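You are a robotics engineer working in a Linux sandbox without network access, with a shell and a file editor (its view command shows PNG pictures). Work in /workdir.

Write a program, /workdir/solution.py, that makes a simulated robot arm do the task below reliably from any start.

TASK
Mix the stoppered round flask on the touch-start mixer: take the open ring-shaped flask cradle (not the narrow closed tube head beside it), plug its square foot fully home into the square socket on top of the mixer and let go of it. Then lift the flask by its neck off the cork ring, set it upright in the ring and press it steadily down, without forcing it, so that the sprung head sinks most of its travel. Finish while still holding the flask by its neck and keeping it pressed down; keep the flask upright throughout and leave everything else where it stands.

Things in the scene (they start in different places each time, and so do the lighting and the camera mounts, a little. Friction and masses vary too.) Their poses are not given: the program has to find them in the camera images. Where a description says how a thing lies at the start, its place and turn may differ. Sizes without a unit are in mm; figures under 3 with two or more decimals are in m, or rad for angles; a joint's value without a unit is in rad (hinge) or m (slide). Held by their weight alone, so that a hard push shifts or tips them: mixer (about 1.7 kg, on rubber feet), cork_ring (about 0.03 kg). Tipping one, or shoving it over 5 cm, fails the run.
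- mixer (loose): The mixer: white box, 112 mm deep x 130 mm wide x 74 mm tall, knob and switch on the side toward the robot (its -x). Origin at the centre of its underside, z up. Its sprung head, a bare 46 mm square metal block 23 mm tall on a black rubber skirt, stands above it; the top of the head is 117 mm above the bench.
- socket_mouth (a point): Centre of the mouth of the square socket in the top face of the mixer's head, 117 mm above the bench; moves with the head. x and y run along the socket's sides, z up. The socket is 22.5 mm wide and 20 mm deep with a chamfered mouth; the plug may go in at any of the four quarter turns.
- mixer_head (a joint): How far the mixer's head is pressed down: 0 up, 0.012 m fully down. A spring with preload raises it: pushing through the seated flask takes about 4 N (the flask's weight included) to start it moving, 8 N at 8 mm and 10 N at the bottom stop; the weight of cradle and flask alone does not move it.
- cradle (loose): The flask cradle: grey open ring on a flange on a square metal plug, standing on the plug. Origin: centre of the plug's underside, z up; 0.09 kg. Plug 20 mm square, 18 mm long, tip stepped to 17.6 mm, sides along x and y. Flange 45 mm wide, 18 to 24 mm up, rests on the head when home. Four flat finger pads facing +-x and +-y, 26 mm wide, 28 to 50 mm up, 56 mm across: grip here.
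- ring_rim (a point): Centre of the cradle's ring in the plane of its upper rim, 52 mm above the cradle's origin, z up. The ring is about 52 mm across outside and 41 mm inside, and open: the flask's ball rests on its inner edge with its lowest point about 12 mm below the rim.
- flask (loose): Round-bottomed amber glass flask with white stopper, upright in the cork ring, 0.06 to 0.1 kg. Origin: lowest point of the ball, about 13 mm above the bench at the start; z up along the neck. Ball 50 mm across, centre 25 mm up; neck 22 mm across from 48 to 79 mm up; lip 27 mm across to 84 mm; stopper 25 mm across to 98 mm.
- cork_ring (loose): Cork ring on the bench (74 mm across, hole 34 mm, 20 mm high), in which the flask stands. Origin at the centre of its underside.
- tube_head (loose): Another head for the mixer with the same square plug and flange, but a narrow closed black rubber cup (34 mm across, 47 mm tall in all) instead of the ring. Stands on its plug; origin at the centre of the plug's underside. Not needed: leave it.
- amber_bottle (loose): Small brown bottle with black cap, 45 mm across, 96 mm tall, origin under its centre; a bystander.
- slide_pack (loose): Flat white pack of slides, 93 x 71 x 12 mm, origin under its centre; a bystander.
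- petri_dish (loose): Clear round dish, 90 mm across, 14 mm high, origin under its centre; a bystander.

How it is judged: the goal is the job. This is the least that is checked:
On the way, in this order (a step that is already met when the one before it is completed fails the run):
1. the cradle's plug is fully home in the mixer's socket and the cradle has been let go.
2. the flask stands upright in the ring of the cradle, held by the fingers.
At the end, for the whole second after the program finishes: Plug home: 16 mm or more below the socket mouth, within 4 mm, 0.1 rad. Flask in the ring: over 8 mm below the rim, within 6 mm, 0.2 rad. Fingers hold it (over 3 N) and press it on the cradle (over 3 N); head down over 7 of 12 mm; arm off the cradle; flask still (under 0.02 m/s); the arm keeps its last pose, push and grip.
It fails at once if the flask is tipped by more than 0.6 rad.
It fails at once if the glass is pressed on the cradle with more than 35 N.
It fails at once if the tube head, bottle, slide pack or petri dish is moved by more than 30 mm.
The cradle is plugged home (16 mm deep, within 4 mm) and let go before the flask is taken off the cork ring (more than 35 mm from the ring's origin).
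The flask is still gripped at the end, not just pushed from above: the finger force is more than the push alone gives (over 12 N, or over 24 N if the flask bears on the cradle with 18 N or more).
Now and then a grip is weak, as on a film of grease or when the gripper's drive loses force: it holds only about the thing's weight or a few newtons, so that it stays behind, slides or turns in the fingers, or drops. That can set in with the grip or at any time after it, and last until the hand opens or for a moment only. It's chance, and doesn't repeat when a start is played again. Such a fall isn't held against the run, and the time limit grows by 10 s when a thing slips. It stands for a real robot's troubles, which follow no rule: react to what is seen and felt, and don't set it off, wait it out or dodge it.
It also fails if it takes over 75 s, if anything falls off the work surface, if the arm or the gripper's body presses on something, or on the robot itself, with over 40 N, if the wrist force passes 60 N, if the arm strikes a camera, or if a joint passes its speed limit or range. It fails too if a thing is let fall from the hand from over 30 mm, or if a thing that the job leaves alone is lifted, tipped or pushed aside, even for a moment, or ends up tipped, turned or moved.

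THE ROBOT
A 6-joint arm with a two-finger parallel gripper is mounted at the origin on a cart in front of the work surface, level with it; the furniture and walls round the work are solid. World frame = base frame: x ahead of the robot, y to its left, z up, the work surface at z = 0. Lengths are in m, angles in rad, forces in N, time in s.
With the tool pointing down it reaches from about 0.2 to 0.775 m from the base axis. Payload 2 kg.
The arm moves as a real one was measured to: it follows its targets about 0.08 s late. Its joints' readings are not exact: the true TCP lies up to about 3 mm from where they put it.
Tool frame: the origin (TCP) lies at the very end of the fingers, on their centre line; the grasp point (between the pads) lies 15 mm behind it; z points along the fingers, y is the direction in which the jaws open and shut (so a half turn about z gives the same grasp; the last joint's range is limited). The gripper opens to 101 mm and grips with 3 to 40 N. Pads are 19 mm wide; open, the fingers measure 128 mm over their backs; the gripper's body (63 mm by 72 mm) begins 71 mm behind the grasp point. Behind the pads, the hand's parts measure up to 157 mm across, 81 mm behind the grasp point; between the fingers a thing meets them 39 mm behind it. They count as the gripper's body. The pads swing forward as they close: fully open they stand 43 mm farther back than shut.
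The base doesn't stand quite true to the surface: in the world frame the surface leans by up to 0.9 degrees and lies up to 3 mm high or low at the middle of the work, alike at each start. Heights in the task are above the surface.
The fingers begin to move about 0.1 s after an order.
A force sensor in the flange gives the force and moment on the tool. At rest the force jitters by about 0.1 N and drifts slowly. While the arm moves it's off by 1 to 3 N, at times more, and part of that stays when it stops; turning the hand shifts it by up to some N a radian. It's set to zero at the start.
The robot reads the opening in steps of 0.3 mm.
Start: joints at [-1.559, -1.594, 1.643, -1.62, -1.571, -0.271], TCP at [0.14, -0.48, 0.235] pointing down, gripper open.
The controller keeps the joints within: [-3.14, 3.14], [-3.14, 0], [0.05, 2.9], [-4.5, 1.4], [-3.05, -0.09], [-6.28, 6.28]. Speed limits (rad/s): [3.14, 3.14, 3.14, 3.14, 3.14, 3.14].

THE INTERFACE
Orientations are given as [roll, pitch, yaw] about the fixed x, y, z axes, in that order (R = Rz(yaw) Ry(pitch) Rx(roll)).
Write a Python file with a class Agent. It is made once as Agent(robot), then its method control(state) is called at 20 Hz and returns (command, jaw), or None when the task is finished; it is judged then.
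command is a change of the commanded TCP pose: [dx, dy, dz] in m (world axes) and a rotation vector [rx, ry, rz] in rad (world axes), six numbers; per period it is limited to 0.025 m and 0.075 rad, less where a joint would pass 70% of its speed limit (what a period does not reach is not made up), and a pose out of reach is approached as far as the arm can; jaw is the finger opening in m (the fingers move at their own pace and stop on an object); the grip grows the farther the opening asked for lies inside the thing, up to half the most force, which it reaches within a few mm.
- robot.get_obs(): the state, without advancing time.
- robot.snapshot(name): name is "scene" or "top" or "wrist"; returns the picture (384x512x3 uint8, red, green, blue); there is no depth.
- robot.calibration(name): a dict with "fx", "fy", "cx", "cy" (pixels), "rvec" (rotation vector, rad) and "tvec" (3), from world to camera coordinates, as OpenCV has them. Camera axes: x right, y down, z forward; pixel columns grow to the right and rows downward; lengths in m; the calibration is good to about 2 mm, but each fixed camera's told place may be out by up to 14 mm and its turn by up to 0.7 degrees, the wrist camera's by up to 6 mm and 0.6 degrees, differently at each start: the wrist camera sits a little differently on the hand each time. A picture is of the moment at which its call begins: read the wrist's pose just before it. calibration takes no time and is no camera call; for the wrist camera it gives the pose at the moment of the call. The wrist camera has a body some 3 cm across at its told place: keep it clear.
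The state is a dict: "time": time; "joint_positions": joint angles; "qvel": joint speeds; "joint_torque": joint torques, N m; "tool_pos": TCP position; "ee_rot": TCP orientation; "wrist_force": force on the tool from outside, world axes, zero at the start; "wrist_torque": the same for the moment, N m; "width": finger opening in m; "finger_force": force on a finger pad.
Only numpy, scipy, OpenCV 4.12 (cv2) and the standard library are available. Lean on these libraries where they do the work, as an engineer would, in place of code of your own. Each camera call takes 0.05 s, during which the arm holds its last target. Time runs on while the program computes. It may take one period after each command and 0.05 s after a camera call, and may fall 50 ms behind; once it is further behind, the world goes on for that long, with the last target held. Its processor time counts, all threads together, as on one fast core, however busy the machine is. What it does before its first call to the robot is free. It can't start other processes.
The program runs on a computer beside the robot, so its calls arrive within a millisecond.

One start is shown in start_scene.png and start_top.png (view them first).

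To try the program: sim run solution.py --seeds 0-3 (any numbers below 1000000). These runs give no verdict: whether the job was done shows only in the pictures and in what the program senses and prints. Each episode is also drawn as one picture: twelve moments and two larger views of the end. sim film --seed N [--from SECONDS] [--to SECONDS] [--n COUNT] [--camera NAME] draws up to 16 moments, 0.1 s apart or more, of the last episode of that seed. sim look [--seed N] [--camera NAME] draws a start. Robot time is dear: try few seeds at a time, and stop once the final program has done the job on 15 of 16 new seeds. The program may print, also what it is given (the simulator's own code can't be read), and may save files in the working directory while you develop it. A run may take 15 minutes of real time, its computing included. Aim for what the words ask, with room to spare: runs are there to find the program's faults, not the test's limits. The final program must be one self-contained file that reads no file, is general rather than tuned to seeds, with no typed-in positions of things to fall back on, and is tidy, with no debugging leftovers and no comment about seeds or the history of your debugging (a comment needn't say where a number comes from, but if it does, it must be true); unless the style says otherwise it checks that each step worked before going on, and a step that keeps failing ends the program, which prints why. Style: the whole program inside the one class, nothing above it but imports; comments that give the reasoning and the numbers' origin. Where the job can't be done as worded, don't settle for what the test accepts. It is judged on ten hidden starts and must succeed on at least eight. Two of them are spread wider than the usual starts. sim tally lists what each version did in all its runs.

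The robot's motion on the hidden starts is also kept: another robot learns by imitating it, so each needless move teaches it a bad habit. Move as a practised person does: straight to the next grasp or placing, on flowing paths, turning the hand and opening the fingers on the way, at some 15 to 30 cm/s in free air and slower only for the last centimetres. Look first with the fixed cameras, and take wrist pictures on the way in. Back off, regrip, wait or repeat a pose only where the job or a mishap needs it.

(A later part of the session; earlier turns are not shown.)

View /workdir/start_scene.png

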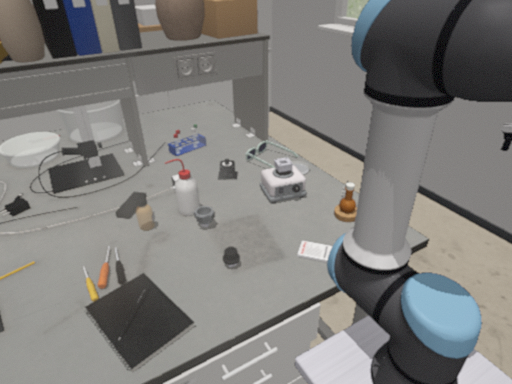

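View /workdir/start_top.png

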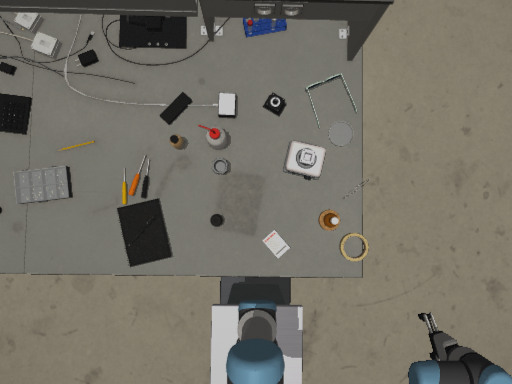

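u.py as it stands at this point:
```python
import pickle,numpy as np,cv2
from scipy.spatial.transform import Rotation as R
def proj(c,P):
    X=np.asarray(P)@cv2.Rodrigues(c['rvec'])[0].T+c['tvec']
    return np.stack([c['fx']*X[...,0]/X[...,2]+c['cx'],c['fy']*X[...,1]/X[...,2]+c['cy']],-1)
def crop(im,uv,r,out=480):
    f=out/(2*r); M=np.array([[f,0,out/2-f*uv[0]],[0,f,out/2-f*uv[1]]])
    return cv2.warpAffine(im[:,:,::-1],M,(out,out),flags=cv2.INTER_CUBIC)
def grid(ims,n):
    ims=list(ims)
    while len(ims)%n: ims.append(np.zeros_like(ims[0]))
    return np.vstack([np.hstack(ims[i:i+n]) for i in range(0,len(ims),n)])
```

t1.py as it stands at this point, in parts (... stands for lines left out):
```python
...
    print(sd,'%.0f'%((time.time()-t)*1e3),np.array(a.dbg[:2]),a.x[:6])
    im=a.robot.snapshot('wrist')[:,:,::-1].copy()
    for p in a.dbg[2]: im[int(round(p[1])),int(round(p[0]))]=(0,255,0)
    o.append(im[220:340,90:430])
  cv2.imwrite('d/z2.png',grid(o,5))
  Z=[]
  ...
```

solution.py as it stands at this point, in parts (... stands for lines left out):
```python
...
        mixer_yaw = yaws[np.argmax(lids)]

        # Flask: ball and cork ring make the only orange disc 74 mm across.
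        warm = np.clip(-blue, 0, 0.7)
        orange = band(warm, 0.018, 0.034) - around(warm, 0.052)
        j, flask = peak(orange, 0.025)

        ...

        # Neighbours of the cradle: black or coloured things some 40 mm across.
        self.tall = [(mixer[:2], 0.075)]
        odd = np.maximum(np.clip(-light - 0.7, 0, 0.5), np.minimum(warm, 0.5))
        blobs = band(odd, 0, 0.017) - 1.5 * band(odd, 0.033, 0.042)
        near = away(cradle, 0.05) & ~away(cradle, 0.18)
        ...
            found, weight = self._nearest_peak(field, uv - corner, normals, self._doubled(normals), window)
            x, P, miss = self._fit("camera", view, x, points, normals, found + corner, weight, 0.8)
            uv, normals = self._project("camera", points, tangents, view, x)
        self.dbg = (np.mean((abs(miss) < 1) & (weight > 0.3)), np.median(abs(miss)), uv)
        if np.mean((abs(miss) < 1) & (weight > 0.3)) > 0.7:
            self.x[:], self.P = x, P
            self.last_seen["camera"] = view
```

```bash
cd /workdir; cat > ed.py <<'E'
s=open('solution.py').read()
s=s.replace("warm = np.clip(-blue, 0, 0.7)","warm = np.clip(-blue - 0.3, 0, 0.5)")
s=s.replace("band(warm, 0.018, 0.034) - around(warm, 0.052)","band(warm, 0.018, 0.034) - 0.5 * around(warm, 0.052)")
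s=s.replace("np.minimum(warm, 0.5))","np.clip(-blue, 0, 0.5))")
s=s.replace("np.mean((abs(miss) < 1) & (weight > 0.3)) > 0.7","np.mean((abs(miss) < 1) & (weight > 0.3)) > 0.6")
s=s.replace("np.median(abs(miss)), uv)","np.median(abs(miss)), uv, miss)")
open('solution.py','w').write(s)
E
python3 ed.py; sed -i 's/^  cv2.imwrite(.d\/z2.png.,grid(o,5))/  print(np.median(M,0).reshape(8,10).mean(1))/; s/^  o=\[\]$/  o=[];M=[]/; s/    o.append(im\[220:340,90:430\])/    M.append(a.dbg[3])/' t1.py; python3 t1.py | sed -n 41,46p
cat > devtail.py <<'E'

import pickle as _pk, time as _tm, os as _os
_Base=Agent
class Agent(_Base):
    def __init__(s,robot):
        super().__init__(robot); s.f=None
    def rec(s,*a):
        if s.f is None:
            n=len(_os.listdir('/workdir/logs')); s.f=open('/workdir/logs/%s_%s.pkl'%(n,round(s.robot.calibration('top')['fx']*1000)),'wb'); print('log',_os.path.basename(s.f.name))
        _pk.dump(a,s.f); s.f.flush()
    def control(s,st):
        c=super().control(st); g=s.job; ph=[]
        while g is not None and hasattr(g,'gi_yieldfrom'): ph.append(g.gi_code.co_name); g=g.gi_yieldfrom
        s.rec('st',st,s.pos.copy(),s.jaw,'/'.join(ph[1:])); return c
    def _view(s,picture=True):
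        v=super()._view(picture)
        if picture: s.rec('view',s.state['time'],v)
        return v
    def _look(s,name,view=None,*a,**k):
        view=view or s._view(); x0,P0=s.x.copy(),s.P.copy(); t=_tm.process_time(); s.dbg=None
        ok=super()._look(name,view,*a,**k)
        s.rec('look',s.state['time'],name,bool(ok),s.dbg,x0,P0,s.x.copy(),s.held,(s.mount_rot,s.mount_pos,s.focal,s.centre),_tm.process_time()-t); return ok
E
cat > go.sh <<'E'
cat solution.py devtail.py > dev.py; mkdir -p logs; sim run dev.py --seeds $1
E
cat > an.py <<'E'
from u import *
import sys,glob,os
from solution import Agent
from t1 import draw
np.set_printoptions(precision=4,suppress=True,linewidth=200)
def load(n):
    f=open(n if '/' in n else glob.glob(f'logs/{n}*')[0] if '_' in n else glob.glob(f'logs/{n}_*')[0],'rb'); o=[]
    try:
        while 1: o.append(pickle.load(f))
    except Exception: return o
if __name__=='__main__':
  E=load(sys.argv[1]); t0,t1=(map(float,sys.argv[2:4]) if len(sys.argv)>2 else (0,0)); o=[]; ph=None
  for e in E:
    if e[0]=='view': v=e[2]
    if e[0]=='st':
        s=e[1]
        if t0<=s['time']<t1 or e[4]!=ph: print('%.2f'%s['time'],s['tool_pos']*1000//.1/10,'cz %.1f yaw %.2f'%(e[2][2]*1e3,s['ee_rot'][2]),'F',s['wrist_force'].round(1),'w %.1f/%.1f ff %.1f'%(s['width']*1e3,e[3]*1e3,s['finger_force']),e[4] if e[4]!=ph else '')
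        ph=e[4]
    if e[0]=='look':
        a=Agent(None); a.held=e[8]; a.mount_rot,a.mount_pos,a.focal,a.centre=e[9]
        print('   look %.2f'%e[1],e[2],e[3],[float(z) for z in e[4][1:5]] if e[4] and isinstance(e[4][0],str) else None,e[7][a.SLOT[e[2]]],'%.0fms'%(e[10]*1e3))
        try: o.append(draw(a,e[2],v,e[4][5],70)); cv2.putText(o[-1],'%.2f %s'%(e[1],e[3]),(5,20),0,.6,(0,255,255))
        except Exception: pass
  cv2.imwrite('d/z.png',grid(o,5))
E
bash go.sh 0; python3 an.py 0 0 99
```

```text
[ 0.4145 -0.2248  0.2698  0.5996  0.8945 -0.243   0.1678  0.5504]
[ 0.1713  0.2147  0.0017  0.0003  0.1399  1.      0.1986  0.492  -0.1678 -0.576   0.398   0.0854  0.3597 -0.2803]
[0.332  0.3735 0.0105 0.0025 0.2443 5.     0.2354 0.7354 0.1113 1.1519 0.674  0.3524 0.6336 0.4861]
[1.6154 2.1735 2.1749 2.1962 2.2003]
[1.0099 1.0143 1.031  1.0374 1.0401]
[ 0.0035  0.0014 -0.0032 -0.0019  0.0016 -0.0028] [ 0.6285 -0.0193  0.117   0.      0.     -0.5236  0.5224  0.2826  0.      0.      0.      0.      0.4243 -0.1264  0.013   0.      0.      0.    ] [(array([ 0.6285, -0.0193]), 0.075), (array([0.456, 0.199]), 0.025), (array([0.552, 0.451]), 0.025), (array([0.594, 0.412]), 0.025), (array([0.507, 0.355]), 0.025)]
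seed 0: ran (17.45 s)
  peaks (forces smoothed over 0.04 s; joint_speed as a share of its limit): {'wrist_N': 7.06, 'joint_speed': 0.56}
  printed:
    log 0_403322.pkl
seed 0 drawn, picture: /workdir/pics/film_3_0.png
1 run
0.00 [ 139.5 -480.2  234.9] cz 234.9 yaw -1.29 F [0. 0. 0.] w 100.8/74.0 ff 0.0 _grip_cradle/_travel
0.15 [ 139.6 -480.1  234.9] cz 234.8 yaw -1.29 F [-0.3 -0.2  0.1] w 100.8/74.0 ff 0.0 
0.20 [ 140.  -479.1  234.8] cz 234.6 yaw -1.29 F [-1.3 -0.4 -0.3] w 100.8/74.0 ff 0.0 
0.25 [ 141.2 -476.7  234.7] cz 234.3 yaw -1.29 F [-0.6 -1.  -0.3] w 98.3/74.0 ff 0.0 
0.30 [ 143.1 -472.8  234.5] cz 233.9 yaw -1.29 F [-1.3 -1.3  0.4] w 94.6/74.0 ff 0.0 
0.35 [ 145.9 -467.4  234.2] cz 233.5 yaw -1.29 F [-0.7  0.4  0.7] w 90.0/74.0 ff 0.0 
0.40 [ 149.4 -460.3  233.9] cz 233.0 yaw -1.29 F [-1.3 -1.1  0.5] w 84.9/74.0 ff 0.0 
0.45 [ 153.8 -451.7  233.5] cz 232.4 yaw -1.29 F [-0.5 -1.   0.6] w 78.7/74.0 ff 0.0 
0.50 [ 158.9 -441.6  233.1] cz 231.8 yaw -1.29 F [-0.7 -1.2  0.1] w 74.1/74.0 ff 0.0 
0.55 [ 164.7 -430.   232.6] cz 231.3 yaw -1.29 F [-0.6 -0.1 -1.4] w 74.1/74.0 ff 0.0 
0.60 [ 170.9 -417.7  232.1] cz 230.7 yaw -1.29 F [-1.2 -0.7  0. ] w 74.1/74.0 ff 0.0 
0.65 [ 177.2 -405.3  231.5] cz 230.1 yaw -1.29 F [-0.7  1.   0.2] w 74.1/74.0 ff 0.0 
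0.70 [ 183.5 -392.7  231. ] cz 229.5 yaw -1.29 F [-1.3 -0.4 -0.1] w 74.1/74.0 ff 0.0 
0.75 [ 189.8 -380.2  230.4] cz 229.0 yaw -1.29 F [-1.8 -1.   0.7] w 74.1/74.0 ff 0.0 
0.80 [ 196.1 -367.7  229.9] cz 228.4 yaw -1.29 F [-0.9  0.  -0.7] w 74.1/74.0 ff 0.0 
0.85 [ 202.4 -355.2  229.3] cz 227.8 yaw -1.29 F [ 0.1 -1.3  0.1] w 74.1/74.0 ff 0.0 
0.90 [ 208.7 -342.7  228.7] cz 227.3 yaw -1.29 F [-0.8 -0.7 -0.4] w 74.1/74.0 ff 0.0 
0.95 [ 214.9 -330.2  228.1] cz 226.7 yaw -1.29 F [-1.  -1.1 -0.7] w 74.1/74.0 ff 0.0 
1.00 [ 221.2 -317.7  227.6] cz 226.1 yaw -1.29 F [-0.3 -0.  -0.9] w 74.1/74.0 ff 0.0 
1.05 [ 227.5 -305.2  227. ] cz 225.5 yaw -1.29 F [-0.3 -0.2 -0.1] w 74.1/74.0 ff 0.0 
1.10 [ 233.8 -292.7  226.4] cz 225.0 yaw -1.29 F [-0.2 -0.2 -0.5] w 74.1/74.0 ff 0.0 
1.15 [ 240.1 -280.2  225.8] cz 224.4 yaw -1.29 F [ 0.2 -0.2 -0.2] w 74.1/74.0 ff 0.0 
1.20 [ 246.3 -267.8  225.3] cz 223.8 yaw -1.29 F [ 0.7  0.7 -0.7] w 74.1/74.0 ff 0.0 
1.25 [ 252.6 -255.3  224.7] cz 223.2 yaw -1.29 F [-0.7 -0.4  0.1] w 74.1/74.0 ff 0.0 
1.30 [ 258.9 -242.8  224.1] cz 222.7 yaw -1.29 F [-1.6 -0.3 -0.3] w 74.1/74.0 ff 0.0 
1.35 [ 265.2 -230.3  223.5] cz 222.1 yaw -1.29 F [-0.8  0.4 -1.5] w 74.1/74.0 ff 0.0 
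1.40 [ 271.4 -217.8  222.9] cz 221.5 yaw -1.29 F [-0.3  1.4 -0.6] w 74.1/74.0 ff 0.0 
1.45 [ 277.7 -205.3  222.4] cz 220.9 yaw -1.29 F [-0.5 -1.3 -0.3] w 74.1/74.0 ff 0.0 
1.50 [ 284.  -192.8  221.8] cz 220.4 yaw -1.29 F [-0.1  1.  -0.2] w 74.1/74.0 ff 0.0 
1.55 [ 290.3 -180.3  221.2] cz 219.8 yaw -1.29 F [-0.4  0.5 -0. ] w 74.1/74.0 ff 0.0 
1.60 [ 296.6 -167.8  220.7] cz 219.2 yaw -1.29 F [-0.2  1.  -0.2] w 74.1/74.0 ff 0.0 
1.65 [ 302.8 -155.3  220.1] cz 218.6 yaw -1.29 F [0.1 0.9 0.4] w 74.1/74.0 ff 0.0 
1.70 [ 309.1 -142.8  219.5] cz 218.1 yaw -1.29 F [-0.5 -0.3 -0.3] w 74.1/74.0 ff 0.0 
1.75 [ 315.4 -130.3  218.9] cz 217.5 yaw -1.29 F [-0.4  0.7 -0.8] w 74.1/74.0 ff 0.0 
1.80 [ 321.6 -117.8  218.4] cz 216.9 yaw -1.29 F [-0.9  0.  -0.5] w 74.1/74.0 ff 0.0 
1.85 [ 327.9 -105.3  217.8] cz 216.4 yaw -1.29 F [ 0.5 -0.4 -0.6] w 74.1/74.0 ff 0.0 
1.90 [334.2 -92.8 217.2] cz 215.8 yaw -1.29 F [ 0.2 -0.6 -0.1] w 74.1/74.0 ff 0.0 
1.95 [340.4 -80.3 216.7] cz 215.2 yaw -1.29 F [ 1.   0.1 -0.7] w 74.1/74.0 ff 0.0 
2.00 [346.7 -67.8 216.1] cz 214.6 yaw -1.29 F [-0.5 -0.3 -0.1] w 74.1/74.0 ff 0.0 
2.05 [353.  -55.3 215.5] cz 214.1 yaw -1.29 F [ 1.  -0.2 -0. ] w 74.1/74.0 ff 0.0 
2.10 [359.3 -42.8 214.9] cz 213.5 yaw -1.29 F [-0.7 -0.3  0.5] w 74.1/74.0 ff 0.0 
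2.15 [365.5 -30.3 214.4] cz 212.9 yaw -1.29 F [-1.1  0.6 -0.6] w 74.1/74.0 ff 0.0 
2.20 [371.8 -17.8 213.8] cz 212.3 yaw -1.29 F [-1.8 -0.2 -0.1] w 74.1/74.0 ff 0.0 
2.25 [378.1  -5.3 213.2] cz 211.8 yaw -1.29 F [-0.1 -0.3  0.7] w 74.1/74.0 ff 0.0 
2.30 [384.3   7.2 212.7] cz 211.2 yaw -1.29 F [-0.5  0.9  0.5] w 74.1/74.0 ff 0.0 
2.35 [390.6  19.7 212.1] cz 210.6 yaw -1.29 F [-0.2 -0.4 -0.7] w 74.1/74.0 ff 0.0 
2.40 [396.9  32.2 211.5] cz 210.0 yaw -1.29 F [-0.3 -0.1 -1. ] w 74.1/74.0 ff 0.0 
2.45 [403.1  44.7 211. ] cz 209.5 yaw -1.29 F [-0.6  0.7 -0.5] w 74.1/74.0 ff 0.0 
2.50 [409.4  57.2 210.4] cz 208.9 yaw -1.29 F [-0.8 -0.2 -0.6] w 74.1/74.0 ff 0.0 
2.55 [415.7  69.7 209.8] cz 208.3 yaw -1.29 F [-0.3 -0.3 -0.3] w 74.1/74.0 ff 0.0 
2.60 [422.   82.2 209.3] cz 207.7 yaw -1.29 F [-0.8 -1.1 -0.5] w 74.1/74.0 ff 0.0 
2.65 [428.2  94.7 208.7] cz 207.2 yaw -1.29 F [-0.  -0.2 -0.3] w 74.1/74.0 ff 0.0 
2.70 [434.5 107.2 208.1] cz 206.6 yaw -1.29 F [-0.4  0.6 -1.2] w 74.1/74.0 ff 0.0 
2.75 [440.8 119.7 207.5] cz 206.0 yaw -1.29 F [ 0.1  0.7 -1.1] w 74.1/74.0 ff 0.0 
2.80 [447.  132.2 207. ] cz 205.4 yaw -1.29 F [ 0.6 -0.4 -1.4] w 74.1/74.0 ff 0.0 
2.85 [453.3 144.7 206.4] cz 204.1 yaw -1.29 F [-0.1 -1.3  0.4] w 74.1/74.0 ff 0.0 
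2.90 [459.6 157.2 205.7] cz 202.2 yaw -1.29 F [ 0.3 -0.9  0.4] w 74.1/74.0 ff 0.0 
2.95 [465.9 169.7 204.7] cz 199.3 yaw -1.29 F [ 0.1 -0.   0.8] w 74.1/74.0 ff 0.0 
3.00 [472.2 182.1 203.1] cz 195.4 yaw -1.29 F [-0.9 -1.9  0.7] w 74.1/74.0 ff 0.0 
   look 3.05 cradle True [0.43, 0.69, 119.0, 41.0] [ 0.5131  0.2849 -0.0066  0.0027  0.0001 -0.7469] 144ms
3.05 [478.4 194.4 200.7] cz 189.3 yaw -1.29 F [-0.1 -1.2  1. ] w 74.1/74.0 ff 0.0 
3.15 [486.7 211.9 195.2] cz 181.7 yaw -1.29 F [-0.6 -1.9  0.4] w 74.1/74.0 ff 0.0 
3.20 [490.2 220.1 191.6] cz 172.7 yaw -1.30 F [-1.  -1.8  1.1] w 74.1/74.0 ff 0.0 
3.25 [494.1 230.6 185.4] cz 162.4 yaw -1.32 F [ 0.1 -0.7  1.5] w 74.1/74.0 ff 0.0 
3.30 [497.7 241.4 177.2] cz 151.0 yaw -1.35 F [ 0.3 -0.4  0.1] w 74.1/74.0 ff 0.0 
3.35 [501.1 251.5 167.5] cz 138.6 yaw -1.39 F [ 0.  -1.3  1.1] w 74.1/74.0 ff 0.0 
   look 3.40 cradle True [0.5, 0.81, 126.0, 8.0] [ 0.5124  0.2846 -0.0072 -0.0039 -0.0006 -2.3173] 56ms
3.40 [504.2 260.5 156.6] cz 125.3 yaw -1.45 F [-0.1 -0.3  1.4] w 74.1/74.0 ff 0.0 
3.50 [507.4 271.1 138.7] cz 111.9 yaw -1.53 F [ 1.3 -0.5  1. ] w 74.1/74.0 ff 0.0 
3.55 [509.6 274.9 130.6] cz 100.0 yaw -1.58 F [ 1.9 -1.4  1.1] w 74.1/74.0 ff 0.0 
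   look 3.60 cradle True [0.51, 0.82, 126.0, 7.0] [ 0.5125  0.2844 -0.0073 -0.0027 -0.0011 -2.3197] 48ms
3.60 [511.1 278.7 118.7] cz 89.9 yaw -1.64 F [ 1.  -0.3 -1.2] w 74.1/74.0 ff 0.0 
3.70 [511.5 282.3 100.3] cz 81.8 yaw -1.73 F [ 2.  -1.4  1. ] w 74.1/74.0 ff 0.0 
3.75 [512.4 283.4  93.9] cz 75.6 yaw -1.78 F [ 2.7 -0.8  0.4] w 74.1/74.0 ff 0.0 
3.80 [512.5 284.   86. ] cz 72.5 yaw -1.84 F [ 3.2 -1.6  0.3] w 74.1/74.0 ff 0.0 
   look 3.85 cradle True [0.55, 0.78, 124.0, 6.0] [ 0.5129  0.2837 -0.0071  0.0003  0.0009 -2.3198] 44ms
3.85 [512.4 284.2  79. ] cz 71.6 yaw -1.90 F [ 3.7 -1.8 -0.6] w 74.1/74.0 ff 0.0 
3.95 [512.2 284.3  72.6] cz 71.3 yaw -1.99 F [ 3.2 -1.6 -0.5] w 74.1/74.0 ff 0.0 
4.00 [512.4 284.2  71.8] cz 71.3 yaw -2.03 F [ 2.7 -1.4 -0.1] w 74.1/74.0 ff 0.0 
4.05 [512.5 284.2  71.4] cz 71.2 yaw -2.09 F [ 3.8 -2.3 -0.1] w 74.1/74.0 ff 0.0 
4.10 [512.6 284.   71.2] cz 71.2 yaw -2.14 F [ 4.  -3.2  0.1] w 74.1/74.0 ff 0.0 
4.15 [512.7 283.9  71.2] cz 69.5 yaw -2.19 F [ 4.  -2.8  0.1] w 74.1/74.0 ff 0.0 
4.20 [512.8 283.8  71.1] cz 66.0 yaw -2.23 F [ 4.4 -3.3  1.2] w 74.1/74.0 ff 0.0 
4.25 [512.9 283.8  70.1] cz 60.7 yaw -2.26 F [ 4.6 -3.8  1.5] w 74.1/74.0 ff 0.0 
4.30 [513.  283.8  67.4] cz 53.7 yaw -2.28 F [ 4.6 -3.6  1. ] w 74.1/74.0 ff 0.0 
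4.35 [513.1 283.8  63.1] cz 45.0 yaw -2.30 F [ 4.3 -4.3  0.2] w 74.1/74.0 ff 0.0 
4.40 [513.1 283.7  57. ] cz 35.7 yaw -2.31 F [ 3.6 -3.3  1.1] w 74.1/74.0 ff 0.0 
4.45 [513.1 283.7  49.3] cz 28.5 yaw -2.31 F [ 4.9 -3.2  0. ] w 74.1/74.0 ff 0.0 
4.50 [513.  283.7  40.5] cz 23.0 yaw -2.31 F [ 4.5 -3.7 -0.7] w 74.1/74.0 ff 0.0 
4.55 [512.8 283.6  32.4] cz 19.2 yaw -2.32 F [ 5.  -2.7 -1.3] w 74.1/74.0 ff 0.0 
4.60 [512.7 283.5  26. ] cz 17.2 yaw -2.32 F [ 4.7 -3.2 -0.7] w 74.1/74.0 ff 0.0 
4.65 [512.6 283.5  21.3] cz 15.2 yaw -2.32 F [ 4.7 -3.7 -1.1] w 74.1/74.0 ff 0.0 
4.70 [512.6 283.5  18.3] cz 13.2 yaw -2.32 F [ 4.2 -3.8  0.2] w 74.1/74.0 ff 0.0 
4.75 [512.8 283.6  16.1] cz 12.0 yaw -2.32 F [ 4.3 -4.3  0.4] w 74.1/74.0 ff 0.0 
4.80 [512.8 283.6  14.1] cz 11.4 yaw -2.32 F [ 4.1 -3.6 -0.5] w 74.1/74.0 ff 0.0 
4.85 [512.8 283.6  12.6] cz 11.3 yaw -2.32 F [ 4.5 -4.2 -0.4] w 74.1/74.0 ff 0.0 
4.90 [512.7 283.6  11.7] cz 11.3 yaw -2.32 F [ 4.5 -3.6 -0.2] w 74.1/48.0 ff 0.0 _grip_cradle/_wait
4.95 [512.8 283.6  11.3] cz 11.3 yaw -2.32 F [ 4.4 -3.3 -0.3] w 74.1/48.0 ff 0.0 
5.00 [512.8 283.6  11.2] cz 11.3 yaw -2.32 F [ 4.1 -3.5 -0. ] w 74.1/48.0 ff 0.0 
5.05 [512.8 283.6  11.2] cz 11.3 yaw -2.32 F [ 4.1 -3.5 -0.3] w 69.0/48.0 ff 0.0 
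5.10 [512.8 283.6  11.2] cz 11.3 yaw -2.32 F [ 4.3 -3.6 -0.4] w 62.8/48.0 ff 0.0 
5.15 [512.8 283.6  11.2] cz 11.3 yaw -2.32 F [ 3.8 -4.   0.8] w 56.2/48.0 ff 0.7 
5.20 [513.  283.7  11.4] cz 11.3 yaw -2.32 F [ 3.8 -3.6  1.6] w 55.7/48.0 ff 21.4 
5.25 [513.  283.7  11.4] cz 11.3 yaw -2.32 F [ 3.9 -3.9  2.4] w 55.7/48.0 ff 21.5 
5.30 [513.  283.7  11.4] cz 11.3 yaw -2.32 F [ 4.1 -3.4  2.2] w 55.7/48.0 ff 21.5 
5.35 [513.  283.7  11.4] cz 11.3 yaw -2.32 F [ 4.2 -3.3  2.8] w 55.7/48.0 ff 21.5 
5.40 [513.  283.7  11.4] cz 11.3 yaw -2.32 F [ 4.  -3.4  2.2] w 55.7/48.0 ff 21.5 
5.45 [513.  283.7  11.4] cz 11.3 yaw -2.32 F [ 4.  -3.5  2.5] w 55.7/48.0 ff 21.5 
5.50 [513.  283.7  11.4] cz 11.3 yaw -2.32 F [ 3.9 -3.6  2.1] w 55.7/48.0 ff 21.5 
5.55 [513.  283.7  11.4] cz 11.3 yaw -2.32 F [ 4.1 -3.7  2.7] w 55.7/48.0 ff 21.5 
5.60 [513.  283.7  11.4] cz 11.3 yaw -2.32 F [ 3.9 -3.9  2.2] w 55.7/48.0 ff 21.5 
5.65 [513.  283.7  11.4] cz 11.3 yaw -2.32 F [ 3.9 -3.5  2.5] w 55.7/48.0 ff 21.5 
5.70 [513.  283.7  11.4] cz 11.3 yaw -2.32 F [ 3.8 -3.4  2.4] w 55.7/48.0 ff 21.5 
5.75 [513.  283.7  11.4] cz 11.3 yaw -2.32 F [ 4.1 -3.6  2.2] w 55.7/48.0 ff 21.5 
5.80 [513.  283.7  11.4] cz 11.3 yaw -2.32 F [ 4.  -3.5  2.2] w 55.7/48.0 ff 21.5 
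5.85 [513.  283.7  11.4] cz 11.3 yaw -2.32 F [ 4.1 -3.6  2.4] w 55.7/48.0 ff 21.5 
5.90 [513.  283.7  11.4] cz 13.0 yaw -2.32 F [ 4.  -3.6  2.4] w 55.7/48.0 ff 21.5 _plug_cradle/_travel
5.95 [512.9 283.6  11.5] cz 16.5 yaw -2.32 F [ 4.5 -3.8 -0.8] w 55.7/48.0 ff 21.3 
6.00 [512.7 283.5  12.3] cz 21.8 yaw -2.32 F [ 4.8 -3.2 -1.5] w 55.7/48.0 ff 21.2 
6.05 [512.5 283.5  14.8] cz 28.8 yaw -2.32 F [ 4.2 -3.6 -2.1] w 55.7/48.0 ff 21.2 
6.10 [512.5 283.5  19.1] cz 37.5 yaw -2.32 F [ 4.6 -2.9 -2.1] w 55.7/48.0 ff 21.2 
6.15 [512.5 283.5  25.2] cz 48.0 yaw -2.32 F [ 4.4 -3.3 -1.8] w 55.7/48.0 ff 21.2 
6.20 [512.5 283.5  33.1] cz 60.3 yaw -2.32 F [ 4.5 -3.8 -2. ] w 55.7/48.0 ff 21.2 
6.25 [512.6 283.5  42.7] cz 74.3 yaw -2.32 F [ 3.5 -3.8 -2.1] w 55.7/48.0 ff 21.2 
6.30 [512.6 283.5  54. ] cz 88.2 yaw -2.32 F [ 3.2 -4.6 -2.2] w 55.7/48.0 ff 21.2 
6.35 [512.7 283.5  67.1] cz 102.0 yaw -2.32 F [ 3.8 -3.8 -0.9] w 55.7/48.0 ff 21.2 
6.40 [513.1 283.   80.9] cz 115.4 yaw -2.31 F [ 3.7 -2.9 -2.2] w 55.7/48.0 ff 21.2 
6.45 [513.7 281.4  94.8] cz 128.1 yaw -2.29 F [ 3.8 -2.1 -1.5] w 55.7/48.0 ff 21.2 
6.50 [514.8 278.4 108.4] cz 139.7 yaw -2.26 F [ 2.3 -2.8 -1.8] w 55.7/48.0 ff 21.2 
6.55 [516.5 273.8 121.5] cz 149.8 yaw -2.21 F [ 2.  -3.2 -1.3] w 55.7/48.0 ff 21.2 
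6.60 [518.9 267.3 133.6] cz 158.3 yaw -2.16 F [ 3.  -2.6 -1.1] w 55.7/48.0 ff 21.2 
6.65 [521.8 259.1 144.4] cz 165.1 yaw -2.10 F [ 4.6 -1.9 -0.9] w 55.7/48.0 ff 21.2 
6.70 [525.3 249.4 153.7] cz 170.4 yaw -2.03 F [ 5.2 -1.4  0.6] w 55.7/48.0 ff 21.2 
6.75 [529.1 238.5 161.4] cz 174.4 yaw -1.97 F [ 3.2 -1.5 -0.1] w 55.7/48.0 ff 21.2 
6.80 [533.3 226.7 167.5] cz 177.3 yaw -1.90 F [ 2.3 -1.3 -0.9] w 55.7/48.0 ff 21.2 
6.85 [537.7 214.3 172.2] cz 179.2 yaw -1.84 F [ 4.1 -0.9  0.9] w 55.7/48.0 ff 21.2 
6.90 [542.1 201.5 175.6] cz 180.3 yaw -1.77 F [ 1.6 -0.9  1.8] w 55.7/48.0 ff 21.2 
6.95 [546.7 188.5 178. ] cz 180.8 yaw -1.71 F [ 1.4 -0.4  0.2] w 55.7/48.0 ff 21.2 
7.00 [551.3 175.4 179.6] cz 180.8 yaw -1.64 F [ 1.6 -0.  -0.2] w 55.7/48.0 ff 21.2 
7.05 [556.  162.2 180.4] cz 180.8 yaw -1.58 F [ 1.3 -0.9  0.1] w 55.7/48.0 ff 21.2 
7.10 [560.6 149.  180.7] cz 180.8 yaw -1.52 F [1.4 0.7 0.2] w 55.7/48.0 ff 21.2 
7.15 [565.2 135.8 180.7] cz 180.7 yaw -1.45 F [1.3 0.9 0.7] w 55.7/48.0 ff 21.2 
7.20 [569.9 122.6 180.7] cz 180.5 yaw -1.39 F [-0.2  0.6 -0.6] w 55.7/48.0 ff 21.2 
7.25 [574.5 109.4 180.6] cz 180.0 yaw -1.32 F [-0.7  0.8 -2.1] w 55.7/48.0 ff 21.2 
7.30 [579.2  96.2 180.4] cz 179.2 yaw -1.26 F [-0.5  0.3 -1.4] w 55.7/48.0 ff 21.2 
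7.35 [583.9  83.  180.1] cz 178.0 yaw -1.19 F [0.3 0.5 0.2] w 55.7/48.0 ff 21.2 
   look 7.40 mixer True [0.5, 1.0, 8.0, 32.0] [ 0.6183 -0.0194  0.1173 -0.0002 -0.0021 -0.4891] 60ms
7.40 [588.6  69.9 179.4] cz 177.1 yaw -1.13 F [-1.6  1.   0.7] w 55.7/48.0 ff 21.2 
7.50 [595.1  50.6 177.8] cz 175.8 yaw -1.03 F [-2.5  3.2 -0.6] w 55.7/48.0 ff 21.2 
7.55 [598.2  41.9 177.3] cz 173.5 yaw -0.99 F [-1.7  2.8 -0.8] w 55.7/48.0 ff 21.2 
7.60 [602.3  29.9 176.3] cz 170.2 yaw -0.93 F [-2.3  1.2 -1.2] w 55.7/48.0 ff 21.2 
   look 7.65 mixer True [0.64, 1.0, 8.0, 7.0] [ 0.6185 -0.0195  0.1171  0.0014  0.0041 -0.4894] 24ms
7.65 [606.5  17.1 174.5] cz 165.9 yaw -0.86 F [-3.6 -0.9 -0.6] w 55.7/48.0 ff 21.2 
7.75 [611.8  -0.2 170. ] cz 160.7 yaw -0.78 F [-4.3  1.3  0. ] w 55.7/48.0 ff 21.2 
7.80 [614.   -6.  167.4] cz 155.4 yaw -0.73 F [-3.2  0.8  0.4] w 55.7/48.0 ff 21.2 
7.85 [616.1 -12.2 163.1] cz 152.0 yaw -0.68 F [-2.6 -0.9 -0. ] w 55.7/48.0 ff 21.2 
   look 7.90 mixer True [0.63, 1.0, 4.0, 6.0] [ 0.6186 -0.0194  0.1172  0.0022  0.0035 -0.4889] 20ms
7.90 [617.4 -16.5 158.1] cz 146.9 yaw -0.64 F [-3.5 -0.4 -0.5] w 55.7/48.0 ff 21.2 
8.00 [618.  -19.2 151.7] cz 144.6 yaw -0.58 F [-4.9 -0.6  0.2] w 55.7/48.0 ff 21.2 
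8.05 [618.3 -19.4 148.9] cz 142.7 yaw -0.55 F [-4.3  0.  -1.1] w 55.7/48.0 ff 21.2 
8.10 [618.2 -19.4 145.9] cz 140.7 yaw -0.53 F [-4.2 -0.3 -0.7] w 55.7/48.0 ff 21.2 
8.15 [618.2 -19.4 143.5] cz 138.7 yaw -0.52 F [-5.1 -1.  -0.7] w 55.7/48.0 ff 21.2 
8.20 [618.3 -19.4 141.5] cz 136.7 yaw -0.51 F [-5.  -0.7 -0.3] w 55.7/48.0 ff 21.2 
8.25 [618.3 -19.3 139.5] cz 134.7 yaw -0.50 F [-4.8 -1.4 -0.3] w 55.7/48.0 ff 21.2 
8.30 [618.3 -19.3 137.6] cz 132.8 yaw -0.49 F [-4.4 -1.  -0.5] w 55.7/48.0 ff 21.2 
8.35 [618.3 -19.3 135.6] cz 130.8 yaw -0.49 F [-5.1 -1.6 -0.1] w 55.7/48.0 ff 21.2 
8.40 [618.3 -19.3 133.6] cz 128.8 yaw -0.49 F [-5.  -0.9 -0.3] w 55.7/48.0 ff 21.2 
8.45 [618.3 -19.3 131.6] cz 126.8 yaw -0.49 F [-5.  -0.6 -0.2] w 55.7/48.0 ff 21.2 
8.50 [618.3 -19.3 129.6] cz 124.8 yaw -0.49 F [-4.3 -0.5 -0.6] w 55.7/48.0 ff 21.2 
8.55 [618.3 -19.3 127.6] cz 122.8 yaw -0.49 F [-4.8 -0.7 -0.8] w 55.7/48.0 ff 21.2 
8.60 [618.3 -19.3 125.6] cz 120.8 yaw -0.49 F [-4.5 -1.4 -1. ] w 55.7/48.0 ff 21.2 
8.65 [618.3 -19.3 123.6] cz 118.8 yaw -0.49 F [-4.8 -1.7 -0.9] w 55.7/48.0 ff 21.2 
8.70 [618.3 -19.3 121.6] cz 116.8 yaw -0.49 F [-4.8 -1.1 -0.3] w 55.7/48.0 ff 21.2 
8.75 [618.3 -19.3 119.6] cz 116.3 yaw -0.49 F [-4.2 -0.5 -0.8] w 55.7/48.0 ff 21.2 
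8.80 [618.4 -19.3 117.8] cz 115.8 yaw -0.49 F [-4.3 -0.7 -1.2] w 55.7/48.0 ff 21.2 
8.85 [618.3 -19.3 116.5] cz 115.8 yaw -0.49 F [-4.9 -0.5 -1.2] w 55.7/48.0 ff 21.2 _plug_cradle/_wait
8.90 [618.3 -19.3 116. ] cz 115.8 yaw -0.49 F [-6.2 -0.5  4.1] w 55.7/48.0 ff 21.5 
8.95 [618.5 -19.4 116. ] cz 115.8 yaw -0.49 F [-6.2 -0.5  4.1] w 55.7/48.0 ff 21.5 
9.00 [618.5 -19.4 116. ] cz 115.8 yaw -0.49 F [-5.9 -0.6  3.7] w 55.7/48.0 ff 21.5 
9.05 [618.5 -19.4 116. ] cz 115.8 yaw -0.49 F [-5.9 -0.8  3.5] w 55.7/48.0 ff 21.5 
9.10 [618.5 -19.4 116. ] cz 115.8 yaw -0.49 F [-5.9 -0.4  3.6] w 55.7/48.0 ff 21.5 
9.15 [618.5 -19.4 116. ] cz 115.8 yaw -0.49 F [-5.9 -0.8  3.5] w 55.7/74.0 ff 21.5 
9.20 [618.5 -19.4 116. ] cz 115.8 yaw -0.49 F [-5.9 -0.7  3.5] w 55.7/74.0 ff 21.5 
9.25 [618.5 -19.4 116. ] cz 115.8 yaw -0.49 F [-6.  -0.6  3.7] w 55.7/74.0 ff 21.5 
9.30 [618.4 -19.3 115.9] cz 115.8 yaw -0.49 F [-4.9 -1.   0.6] w 60.8/74.0 ff 0.0 
9.35 [618.4 -19.3 115.8] cz 115.8 yaw -0.49 F [-4.6 -0.9  0.6] w 67.0/74.0 ff 0.0 
9.40 [618.4 -19.3 115.8] cz 115.8 yaw -0.49 F [-4.5 -0.9  0.6] w 73.0/74.0 ff 0.0 
9.45 [618.4 -19.3 115.8] cz 115.8 yaw -0.49 F [-4.7 -0.8  0.2] w 73.8/74.0 ff 0.0 
9.50 [618.4 -19.3 115.8] cz 115.8 yaw -0.49 F [-4.9 -0.9  0.2] w 74.1/74.0 ff 0.0 
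9.55 [618.4 -19.3 115.8] cz 115.8 yaw -0.49 F [-4.7 -0.8  0.4] w 74.1/74.0 ff 0.0 
9.60 [618.4 -19.3 115.8] cz 115.8 yaw -0.49 F [-4.6 -0.9  0.4] w 74.1/74.0 ff 0.0 
9.65 [618.4 -19.3 115.8] cz 117.6 yaw -0.49 F [-4.8 -1.1  0.5] w 74.1/74.0 ff 0.0 _grip_flask/_travel
9.70 [618.3 -19.3 115.9] cz 121.1 yaw -0.49 F [-4.7 -0.9 -0.2] w 74.1/74.0 ff 0.0 
9.75 [618.3 -19.3 116.9] cz 126.3 yaw -0.49 F [-4.8 -1.3 -0.8] w 74.1/74.0 ff 0.0 
9.80 [618.2 -19.3 119.4] cz 133.3 yaw -0.49 F [-4.5 -0.6 -0.9] w 74.1/74.0 ff 0.0 
9.85 [618.2 -19.3 123.8] cz 142.1 yaw -0.49 F [-4.6 -0.8 -0.7] w 74.1/74.0 ff 0.0 
9.90 [618.2 -19.3 129.9] cz 151.3 yaw -0.49 F [-5.4 -0.3 -1.6] w 74.1/74.0 ff 0.0 
9.95 [618.2 -19.3 137.6] cz 159.1 yaw -0.49 F [-4.9 -0.5 -1.5] w 74.1/74.0 ff 0.0 
10.00 [617.8 -19.6 146.4] cz 166.1 yaw -0.49 F [-4.   0.5 -1. ] w 74.1/74.0 ff 0.0 
10.05 [616.  -20.7 154.8] cz 172.1 yaw -0.49 F [-3.5  1.1 -0.3] w 74.1/74.0 ff 0.0 
10.10 [611.7 -22.9 162.3] cz 176.8 yaw -0.49 F [-2.4  0.   0.4] w 74.1/74.0 ff 0.0 
10.15 [604.7 -26.6 168.7] cz 180.3 yaw -0.49 F [-3.   1.1 -0.5] w 74.1/74.0 ff 0.0 
10.20 [595.3 -31.5 174.1] cz 182.6 yaw -0.49 F [-4.2  0.5 -0.6] w 74.1/74.0 ff 0.0 
10.25 [584.2 -37.4 178.3] cz 184.2 yaw -0.49 F [-5.5 -0.1  0.5] w 74.1/74.0 ff 0.0 
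10.30 [572.2 -43.7 181.3] cz 185.1 yaw -0.49 F [-4.  -1.2  1. ] w 74.1/74.0 ff 0.0 
10.35 [560.  -50.1 183.3] cz 185.7 yaw -0.49 F [-4.3 -1.9 -0.5] w 74.1/74.0 ff 0.0 
10.40 [547.6 -56.5 184.7] cz 185.8 yaw -0.49 F [-4.7  0.   0.7] w 74.1/74.0 ff 0.0 
10.45 [535.2 -63.  185.4] cz 185.5 yaw -0.49 F [-4.7  0.5 -0.6] w 74.1/74.0 ff 0.0 
10.50 [522.8 -69.5 185.8] cz 184.6 yaw -0.49 F [-4.2 -1.2  1.2] w 74.1/44.0 ff 0.0 
10.55 [510.4 -76.  185.7] cz 182.9 yaw -0.49 F [-3.8 -0.7  0.9] w 74.1/44.0 ff 0.0 
10.60 [498.  -82.5 185.1] cz 180.3 yaw -0.49 F [-3.7 -1.3  0.6] w 74.1/44.0 ff 0.0 
10.65 [485.7 -88.9 183.8] cz 176.4 yaw -0.49 F [-3.7 -1.4  1. ] w 69.0/44.0 ff 0.0 
   look 10.70 flask True [0.46, 0.6, 57.0, 19.0] [ 0.4161 -0.1279  0.0101 -0.0066 -0.0003 -0.0263] 32ms
10.70 [473.4 -95.3 181.6] cz 170.8 yaw -0.49 F [-3.2 -1.4  1.9] w 62.8/44.0 ff 0.0 
10.80 [ 456.1 -104.2  176.6] cz 163.2 yaw -0.49 F [-3.5 -0.5  0.8] w 50.0/44.0 ff 0.0 
10.85 [ 448.7 -108.6  173. ] cz 154.1 yaw -0.49 F [-4.1 -0.9  0.6] w 44.6/44.0 ff 0.0 
   look 10.90 flask True [0.65, 0.84, 67.0, 9.0] [ 0.416  -0.128   0.0094 -0.0094 -0.0015 -0.0727] 44ms
10.90 [ 439.4 -114.   166.7] cz 143.5 yaw -0.49 F [-3.9 -1.5  0.6] w 44.0/44.0 ff 0.0 
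11.00 [ 426.8 -120.8  154.4] cz 131.1 yaw -0.49 F [-4.  -0.3  1.1] w 44.0/44.0 ff 0.0 
   look 11.05 flask True [0.59, 0.81, 70.0, 8.0] [ 0.4159 -0.128   0.0087 -0.0111 -0.0028 -0.2475] 48ms
11.05 [ 423.4 -123.5  147.7] cz 116.9 yaw -0.49 F [-3.3 -0.6  2.4] w 44.0/44.0 ff 0.0 
11.15 [ 417.3 -126.4  131.5] cz 103.6 yaw -0.49 F [-5.7 -0.5  1.7] w 44.0/44.0 ff 0.0 
11.20 [ 417.  -127.6  122.7] cz 92.1 yaw -0.49 F [-5.9 -0.1  1.3] w 44.0/44.0 ff 0.0 
11.25 [ 416.4 -127.9  110.4] cz 82.4 yaw -0.49 F [-4.8 -0.4  0.5] w 44.0/44.0 ff 0.0 
11.30 [ 416.  -127.9   98.2] cz 74.4 yaw -0.49 F [-5.4 -1.5  0.1] w 44.0/44.0 ff 0.0 
11.35 [ 415.8 -127.9   87.6] cz 68.3 yaw -0.49 F [-5.4 -0.9 -0.3] w 44.0/44.0 ff 0.0 
11.40 [ 415.7 -127.9   78.7] cz 63.9 yaw -0.49 F [-4.6 -1.4 -1. ] w 44.0/44.0 ff 0.0 
11.45 [ 415.6 -127.9   71.6] cz 61.4 yaw -0.49 F [-4.7 -1.3 -1.5] w 44.0/44.0 ff 0.0 
11.50 [ 415.6 -127.9   66.3] cz 59.4 yaw -0.49 F [-4.9 -0.9 -1.8] w 44.0/44.0 ff 0.0 
11.55 [ 415.6 -127.9   62.8] cz 57.4 yaw -0.49 F [-4.7 -0.5 -0.3] w 44.0/44.0 ff 0.0 
11.60 [ 415.7 -128.    60.4] cz 55.8 yaw -0.49 F [-5.2 -0.8  0.5] w 44.0/44.0 ff 0.0 
11.65 [ 415.8 -128.    58.3] cz 55.2 yaw -0.49 F [-4.6 -0.8  0.8] w 44.0/44.0 ff 0.0 
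11.70 [ 415.8 -128.1   56.7] cz 54.9 yaw -0.49 F [-4.6 -1.2  0. ] w 44.0/44.0 ff 0.0 
11.75 [ 415.8 -128.    55.6] cz 54.9 yaw -0.49 F [-4.4 -1.5  0.1] w 44.0/41.0 ff 0.0 _grip_flask
11.80 [ 415.8 -128.    55.1] cz 54.9 yaw -0.49 F [-4.2 -0.8  0.2] w 44.0/38.0 ff 0.0 
11.85 [ 415.8 -128.1   54.9] cz 54.9 yaw -0.49 F [-4.6 -1.   0.2] w 44.0/35.0 ff 0.0 
11.90 [ 415.8 -128.1   54.8] cz 54.9 yaw -0.49 F [-4.2 -0.9 -0.1] w 41.2/32.0 ff 0.0 
11.95 [ 415.8 -128.1   54.9] cz 54.9 yaw -0.49 F [-4.2 -0.9 -0.2] w 38.1/29.0 ff 0.0 
12.00 [ 415.8 -128.1   54.9] cz 54.9 yaw -0.49 F [-4.3 -0.8  0.1] w 35.2/28.0 ff 0.0 
12.05 [ 415.8 -128.1   54.9] cz 54.9 yaw -0.49 F [-4.5 -0.8 -0. ] w 32.1/27.0 ff 0.0 
12.10 [ 415.8 -128.1   54.9] cz 54.9 yaw -0.49 F [-4.4 -1.  -0.1] w 29.3/26.0 ff 0.0 
12.15 [ 415.8 -128.1   54.9] cz 54.9 yaw -0.49 F [-4.2 -0.7  0.2] w 28.1/25.0 ff 0.1 
12.20 [ 415.9 -128.1   54.9] cz 54.9 yaw -0.49 F [-4.  -0.2  1. ] w 27.0/24.0 ff 0.5 
12.25 [ 415.9 -128.    54.9] cz 54.9 yaw -0.49 F [-4.1  0.2  1.6] w 26.1/23.0 ff 1.5 
12.30 [ 416.  -128.1   55. ] cz 55.0 yaw -0.49 F [-4.5  0.4  2.4] w 25.3/22.0 ff 3.4 
12.35 [ 416.  -128.1   55.1] cz 55.1 yaw -0.49 F [-4.3  0.5  3.6] w 24.4/21.0 ff 5.6 
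12.40 [ 416.1 -128.1   55.1] cz 55.4 yaw -0.49 F [-4.8  0.7  5.1] w 23.9/20.0 ff 7.6 
12.45 [ 416.2 -128.1   55.3] cz 55.8 yaw -0.49 F [-4.8  0.7  6.1] w 23.0/19.0 ff 8.9 
12.50 [ 416.2 -128.1   55.6] cz 56.3 yaw -0.49 F [-4.1  1.   6.4] w 21.9/18.0 ff 10.0 
12.55 [ 416.2 -128.1   55.9] cz 56.4 yaw -0.49 F [-3.7  0.6  2.8] w 21.6/17.0 ff 14.0 
12.60 [ 416.  -128.1   56.2] cz 56.4 yaw -0.49 F [-3.6 -0.1  0.8] w 21.3/16.0 ff 14.2 
12.65 [ 415.9 -128.1   56.3] cz 56.4 yaw -0.49 F [-4.  -0.3  0.3] w 21.3/15.0 ff 14.2 
12.70 [ 415.9 -128.1   56.4] cz 56.4 yaw -0.49 F [-3.9 -0.4 -0. ] w 21.3/14.0 ff 14.2 
12.75 [ 415.9 -128.1   56.4] cz 56.4 yaw -0.49 F [-4.2 -0.5  0.2] w 21.3/14.0 ff 14.2 _grip_flask/_wait
12.80 [ 415.9 -128.1   56.4] cz 56.4 yaw -0.49 F [-3.9 -0.3  0.3] w 21.3/14.0 ff 14.2 
12.85 [ 415.9 -128.1   56.4] cz 56.4 yaw -0.49 F [-4.  -0.5  0.2] w 21.3/14.0 ff 14.2 
12.90 [ 415.9 -128.1   56.4] cz 56.4 yaw -0.49 F [-3.9 -0.2  0.3] w 21.3/14.0 ff 14.2 
12.95 [ 415.9 -128.1   56.4] cz 56.4 yaw -0.49 F [-4.1 -0.4  0. ] w 21.3/14.0 ff 14.2 
13.00 [ 415.9 -128.1   56.4] cz 56.4 yaw -0.49 F [-3.9 -0.5  0. ] w 21.3/14.0 ff 14.2 
13.05 [ 415.9 -128.1   56.4] cz 56.4 yaw -0.49 F [-3.9 -0.5  0.2] w 21.3/14.0 ff 14.2 
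13.10 [ 415.9 -128.1   56.4] cz 56.4 yaw -0.49 F [-3.9 -0.4 -0.1] w 21.3/14.0 ff 14.2 
13.15 [ 415.9 -128.1   56.4] cz 56.4 yaw -0.49 F [-3.7 -0.5  0.1] w 21.3/14.0 ff 14.2 
13.20 [ 415.9 -128.1   56.4] cz 56.4 yaw -0.49 F [-3.8 -0.3  0.3] w 21.3/14.0 ff 14.2 
13.25 [ 415.9 -128.1   56.4] cz 58.1 yaw -0.49 F [-3.9 -0.5  0.3] w 21.3/14.0 ff 14.2 _seat_flask/_travel
13.30 [ 415.8 -128.    56.5] cz 61.6 yaw -0.49 F [-4.  -0.8 -1.4] w 21.3/14.0 ff 14.2 
13.35 [ 415.7 -128.    57.4] cz 66.9 yaw -0.49 F [-4.4 -0.7 -1.6] w 21.3/14.0 ff 14.3 
13.40 [ 415.6 -127.9   60. ] cz 73.9 yaw -0.49 F [-5.1 -0.6 -2.3] w 21.3/14.0 ff 14.3 
13.45 [ 415.5 -127.9   64.3] cz 82.6 yaw -0.49 F [-5.1 -0.  -1.4] w 21.3/14.0 ff 14.3 
13.50 [ 415.6 -127.9   70.4] cz 93.1 yaw -0.49 F [-4.9 -0.3 -2.4] w 21.3/14.0 ff 14.3 
13.55 [ 415.6 -127.9   78.3] cz 105.4 yaw -0.49 F [-5.  -0.3 -2.4] w 21.3/14.0 ff 14.3 
13.60 [ 415.6 -128.    87.9] cz 119.4 yaw -0.49 F [-4.9 -0.6 -3.1] w 21.3/14.0 ff 14.3 
13.65 [ 415.7 -127.9   99.3] cz 133.3 yaw -0.49 F [-5.6 -0.8 -3. ] w 21.3/14.0 ff 14.3 
13.70 [ 416.  -127.9  112.3] cz 147.1 yaw -0.49 F [-5.1 -1.3 -2.2] w 21.3/14.0 ff 14.4 
13.75 [ 416.9 -127.6  126.1] cz 160.7 yaw -0.49 F [-5.3 -0.5 -1.2] w 21.3/14.0 ff 14.4 
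13.80 [ 418.4 -126.9  140. ] cz 173.9 yaw -0.49 F [-5.8 -2.6 -0.2] w 21.3/14.0 ff 14.4 
13.85 [ 420.9 -125.6  153.7] cz 186.4 yaw -0.49 F [-6.1 -0.9 -0.4] w 21.3/14.0 ff 14.4 
13.90 [ 424.5 -123.7  167.1] cz 197.9 yaw -0.49 F [-6.7 -2.1 -0.9] w 21.3/14.0 ff 14.4 
13.95 [ 429.3 -121.1  179.9] cz 208.0 yaw -0.49 F [-7.1 -1.4 -0. ] w 21.3/14.0 ff 14.4 
14.00 [ 435.6 -117.8  191.9] cz 216.3 yaw -0.49 F [-5.6 -0.7  0.5] w 21.3/14.0 ff 14.4 
14.05 [ 443.4 -113.7  202.7] cz 222.8 yaw -0.49 F [-6.2 -0.5 -0.4] w 21.3/14.0 ff 14.4 
14.10 [ 452.6 -108.8  211.9] cz 227.5 yaw -0.49 F [-6.  -0.7  1.3] w 21.3/14.0 ff 14.4 
14.15 [ 462.9 -103.3  219.3] cz 230.6 yaw -0.49 F [-5.7  0.2 -0.3] w 21.3/14.0 ff 14.4 
14.20 [474.1 -97.3 225. ] cz 232.3 yaw -0.49 F [-5.6 -0.7 -0.4] w 21.3/14.0 ff 14.4 
14.25 [485.8 -91.  228.9] cz 232.9 yaw -0.49 F [-4.6 -1.1 -0.6] w 21.3/14.0 ff 14.4 
14.30 [497.9 -84.5 231.4] cz 232.9 yaw -0.49 F [-5.2 -0.5 -0.1] w 21.3/14.0 ff 14.4 
14.35 [510.1 -77.9 232.6] cz 232.5 yaw -0.49 F [-4.6 -0.6 -0.7] w 21.3/14.0 ff 14.4 
14.40 [522.4 -71.3 232.9] cz 232.0 yaw -0.49 F [-4.2 -2.4 -1. ] w 21.3/14.0 ff 14.4 
14.45 [534.7 -64.6 232.7] cz 231.0 yaw -0.49 F [-5.3 -0.6 -1.3] w 21.3/14.0 ff 14.4 
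14.50 [547.  -58.  232.3] cz 229.6 yaw -0.49 F [-4.9  0.1  0. ] w 21.3/14.0 ff 14.4 
14.55 [559.3 -51.4 231.5] cz 227.5 yaw -0.49 F [-4.5 -1.  -1. ] w 21.3/14.0 ff 14.4 
14.60 [571.6 -44.8 230.3] cz 224.9 yaw -0.49 F [-4.8 -0.4 -0.5] w 21.3/14.0 ff 14.4 
14.65 [583.5 -38.5 228.5] cz 221.6 yaw -0.49 F [-4.7 -0.9 -0.5] w 21.3/14.0 ff 14.4 
14.70 [594.2 -32.7 226.1] cz 217.5 yaw -0.49 F [-4.2 -0.6 -1.1] w 21.3/14.0 ff 14.4 
14.75 [603.2 -27.8 223. ] cz 212.6 yaw -0.49 F [-4.2 -0.8 -0.6] w 21.3/14.0 ff 14.4 
14.80 [610.4 -23.9 219.2] cz 206.7 yaw -0.49 F [-4.  -0.6  0.2] w 21.3/14.0 ff 14.4 
14.85 [615.2 -21.3 214.6] cz 201.2 yaw -0.49 F [-4.1 -0.2 -0.9] w 21.3/14.0 ff 14.4 
14.90 [617.6 -19.9 209.2] cz 197.7 yaw -0.49 F [-4.6 -0.8 -1. ] w 21.3/14.0 ff 14.4 
14.95 [618.4 -19.5 203.8] cz 195.7 yaw -0.49 F [-4.9 -0.8 -1.4] w 21.3/14.0 ff 14.4 
15.00 [618.4 -19.3 199.4] cz 193.7 yaw -0.49 F [-5.1 -1.  -1.9] w 21.3/14.0 ff 14.4 
15.05 [618.4 -19.4 196.5] cz 191.7 yaw -0.49 F [-5.  -1.4 -0.2] w 21.3/14.0 ff 14.4 
15.10 [618.5 -19.4 194.4] cz 189.7 yaw -0.49 F [-4.9 -0.2 -0.1] w 21.3/14.0 ff 14.4 
15.15 [618.6 -19.4 192.5] cz 187.7 yaw -0.49 F [-5.6 -0.7 -0.7] w 21.3/14.0 ff 14.4 
15.20 [618.6 -19.4 190.5] cz 185.7 yaw -0.49 F [-4.7 -1.2 -0.3] w 21.3/14.0 ff 14.4 
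15.25 [618.6 -19.4 188.5] cz 183.7 yaw -0.49 F [-4.5 -0.6 -0.5] w 21.3/14.0 ff 14.4 
15.30 [618.6 -19.4 186.6] cz 181.7 yaw -0.49 F [-5.  -0.8 -0.2] w 21.3/14.0 ff 14.5 
15.35 [618.6 -19.4 184.6] cz 179.7 yaw -0.49 F [-5.3 -0.9  0.7] w 21.3/14.0 ff 14.8 
15.40 [618.6 -19.3 182.8] cz 178.6 yaw -0.49 F [-6.6  0.1  4.4] w 21.3/14.0 ff 15.1 
15.45 [618.6 -19.3 181. ] cz 178.0 yaw -0.49 F [-6.3  0.7  5.1] w 21.3/14.0 ff 15.3 
15.50 [618.7 -19.3 179.7] cz 177.9 yaw -0.49 F [-6.7 -0.1  5.8] w 21.3/14.0 ff 15.4 
15.55 [618.7 -19.3 178.8] cz 177.9 yaw -0.49 F [-6.8 -0.5  5.5] w 21.3/14.0 ff 15.4 _seat_flask/_wait
15.60 [618.7 -19.3 178.4] cz 177.9 yaw -0.49 F [-6.6 -0.5  6.3] w 21.3/14.0 ff 15.5 
15.65 [618.7 -19.3 178.4] cz 177.9 yaw -0.49 F [-6.3 -0.2  6.1] w 21.3/14.0 ff 15.5 
15.70 [618.7 -19.3 178.4] cz 177.9 yaw -0.49 F [-6.6  0.1  6.2] w 21.3/14.0 ff 15.4 
15.75 [618.7 -19.3 178.4] cz 177.9 yaw -0.49 F [-6.3 -0.   5.9] w 21.3/14.0 ff 15.4 
15.80 [618.7 -19.3 178.4] cz 177.9 yaw -0.49 F [-6.5  0.1  5.9] w 21.3/14.0 ff 15.4 
15.85 [618.7 -19.3 178.4] cz 177.9 yaw -0.49 F [-6.5  0.2  6.2] w 21.3/14.0 ff 15.4 
15.90 [618.7 -19.3 178.4] cz 177.9 yaw -0.49 F [-6.3  0.   5.9] w 21.3/14.0 ff 15.4 
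15.95 [618.7 -19.3 178.4] cz 177.9 yaw -0.49 F [-6.3  0.2  6.1] w 21.3/14.0 ff 15.4 
16.00 [618.7 -19.3 178.4] cz 177.9 yaw -0.49 F [-6.2  0.1  6.1] w 21.3/14.0 ff 15.4 
16.05 [618.7 -19.3 178.4] cz 177.9 yaw -0.49 F [-6.6  0.1  5.9] w 21.3/14.0 ff 15.4 
16.10 [618.7 -19.3 178.4] cz 177.9 yaw -0.49 F [-6.1  0.2  6.3] w 21.3/14.0 ff 15.4 
16.15 [618.7 -19.3 178.4] cz 177.9 yaw -0.49 F [-6.5  0.   6. ] w 21.3/14.0 ff 15.4
```

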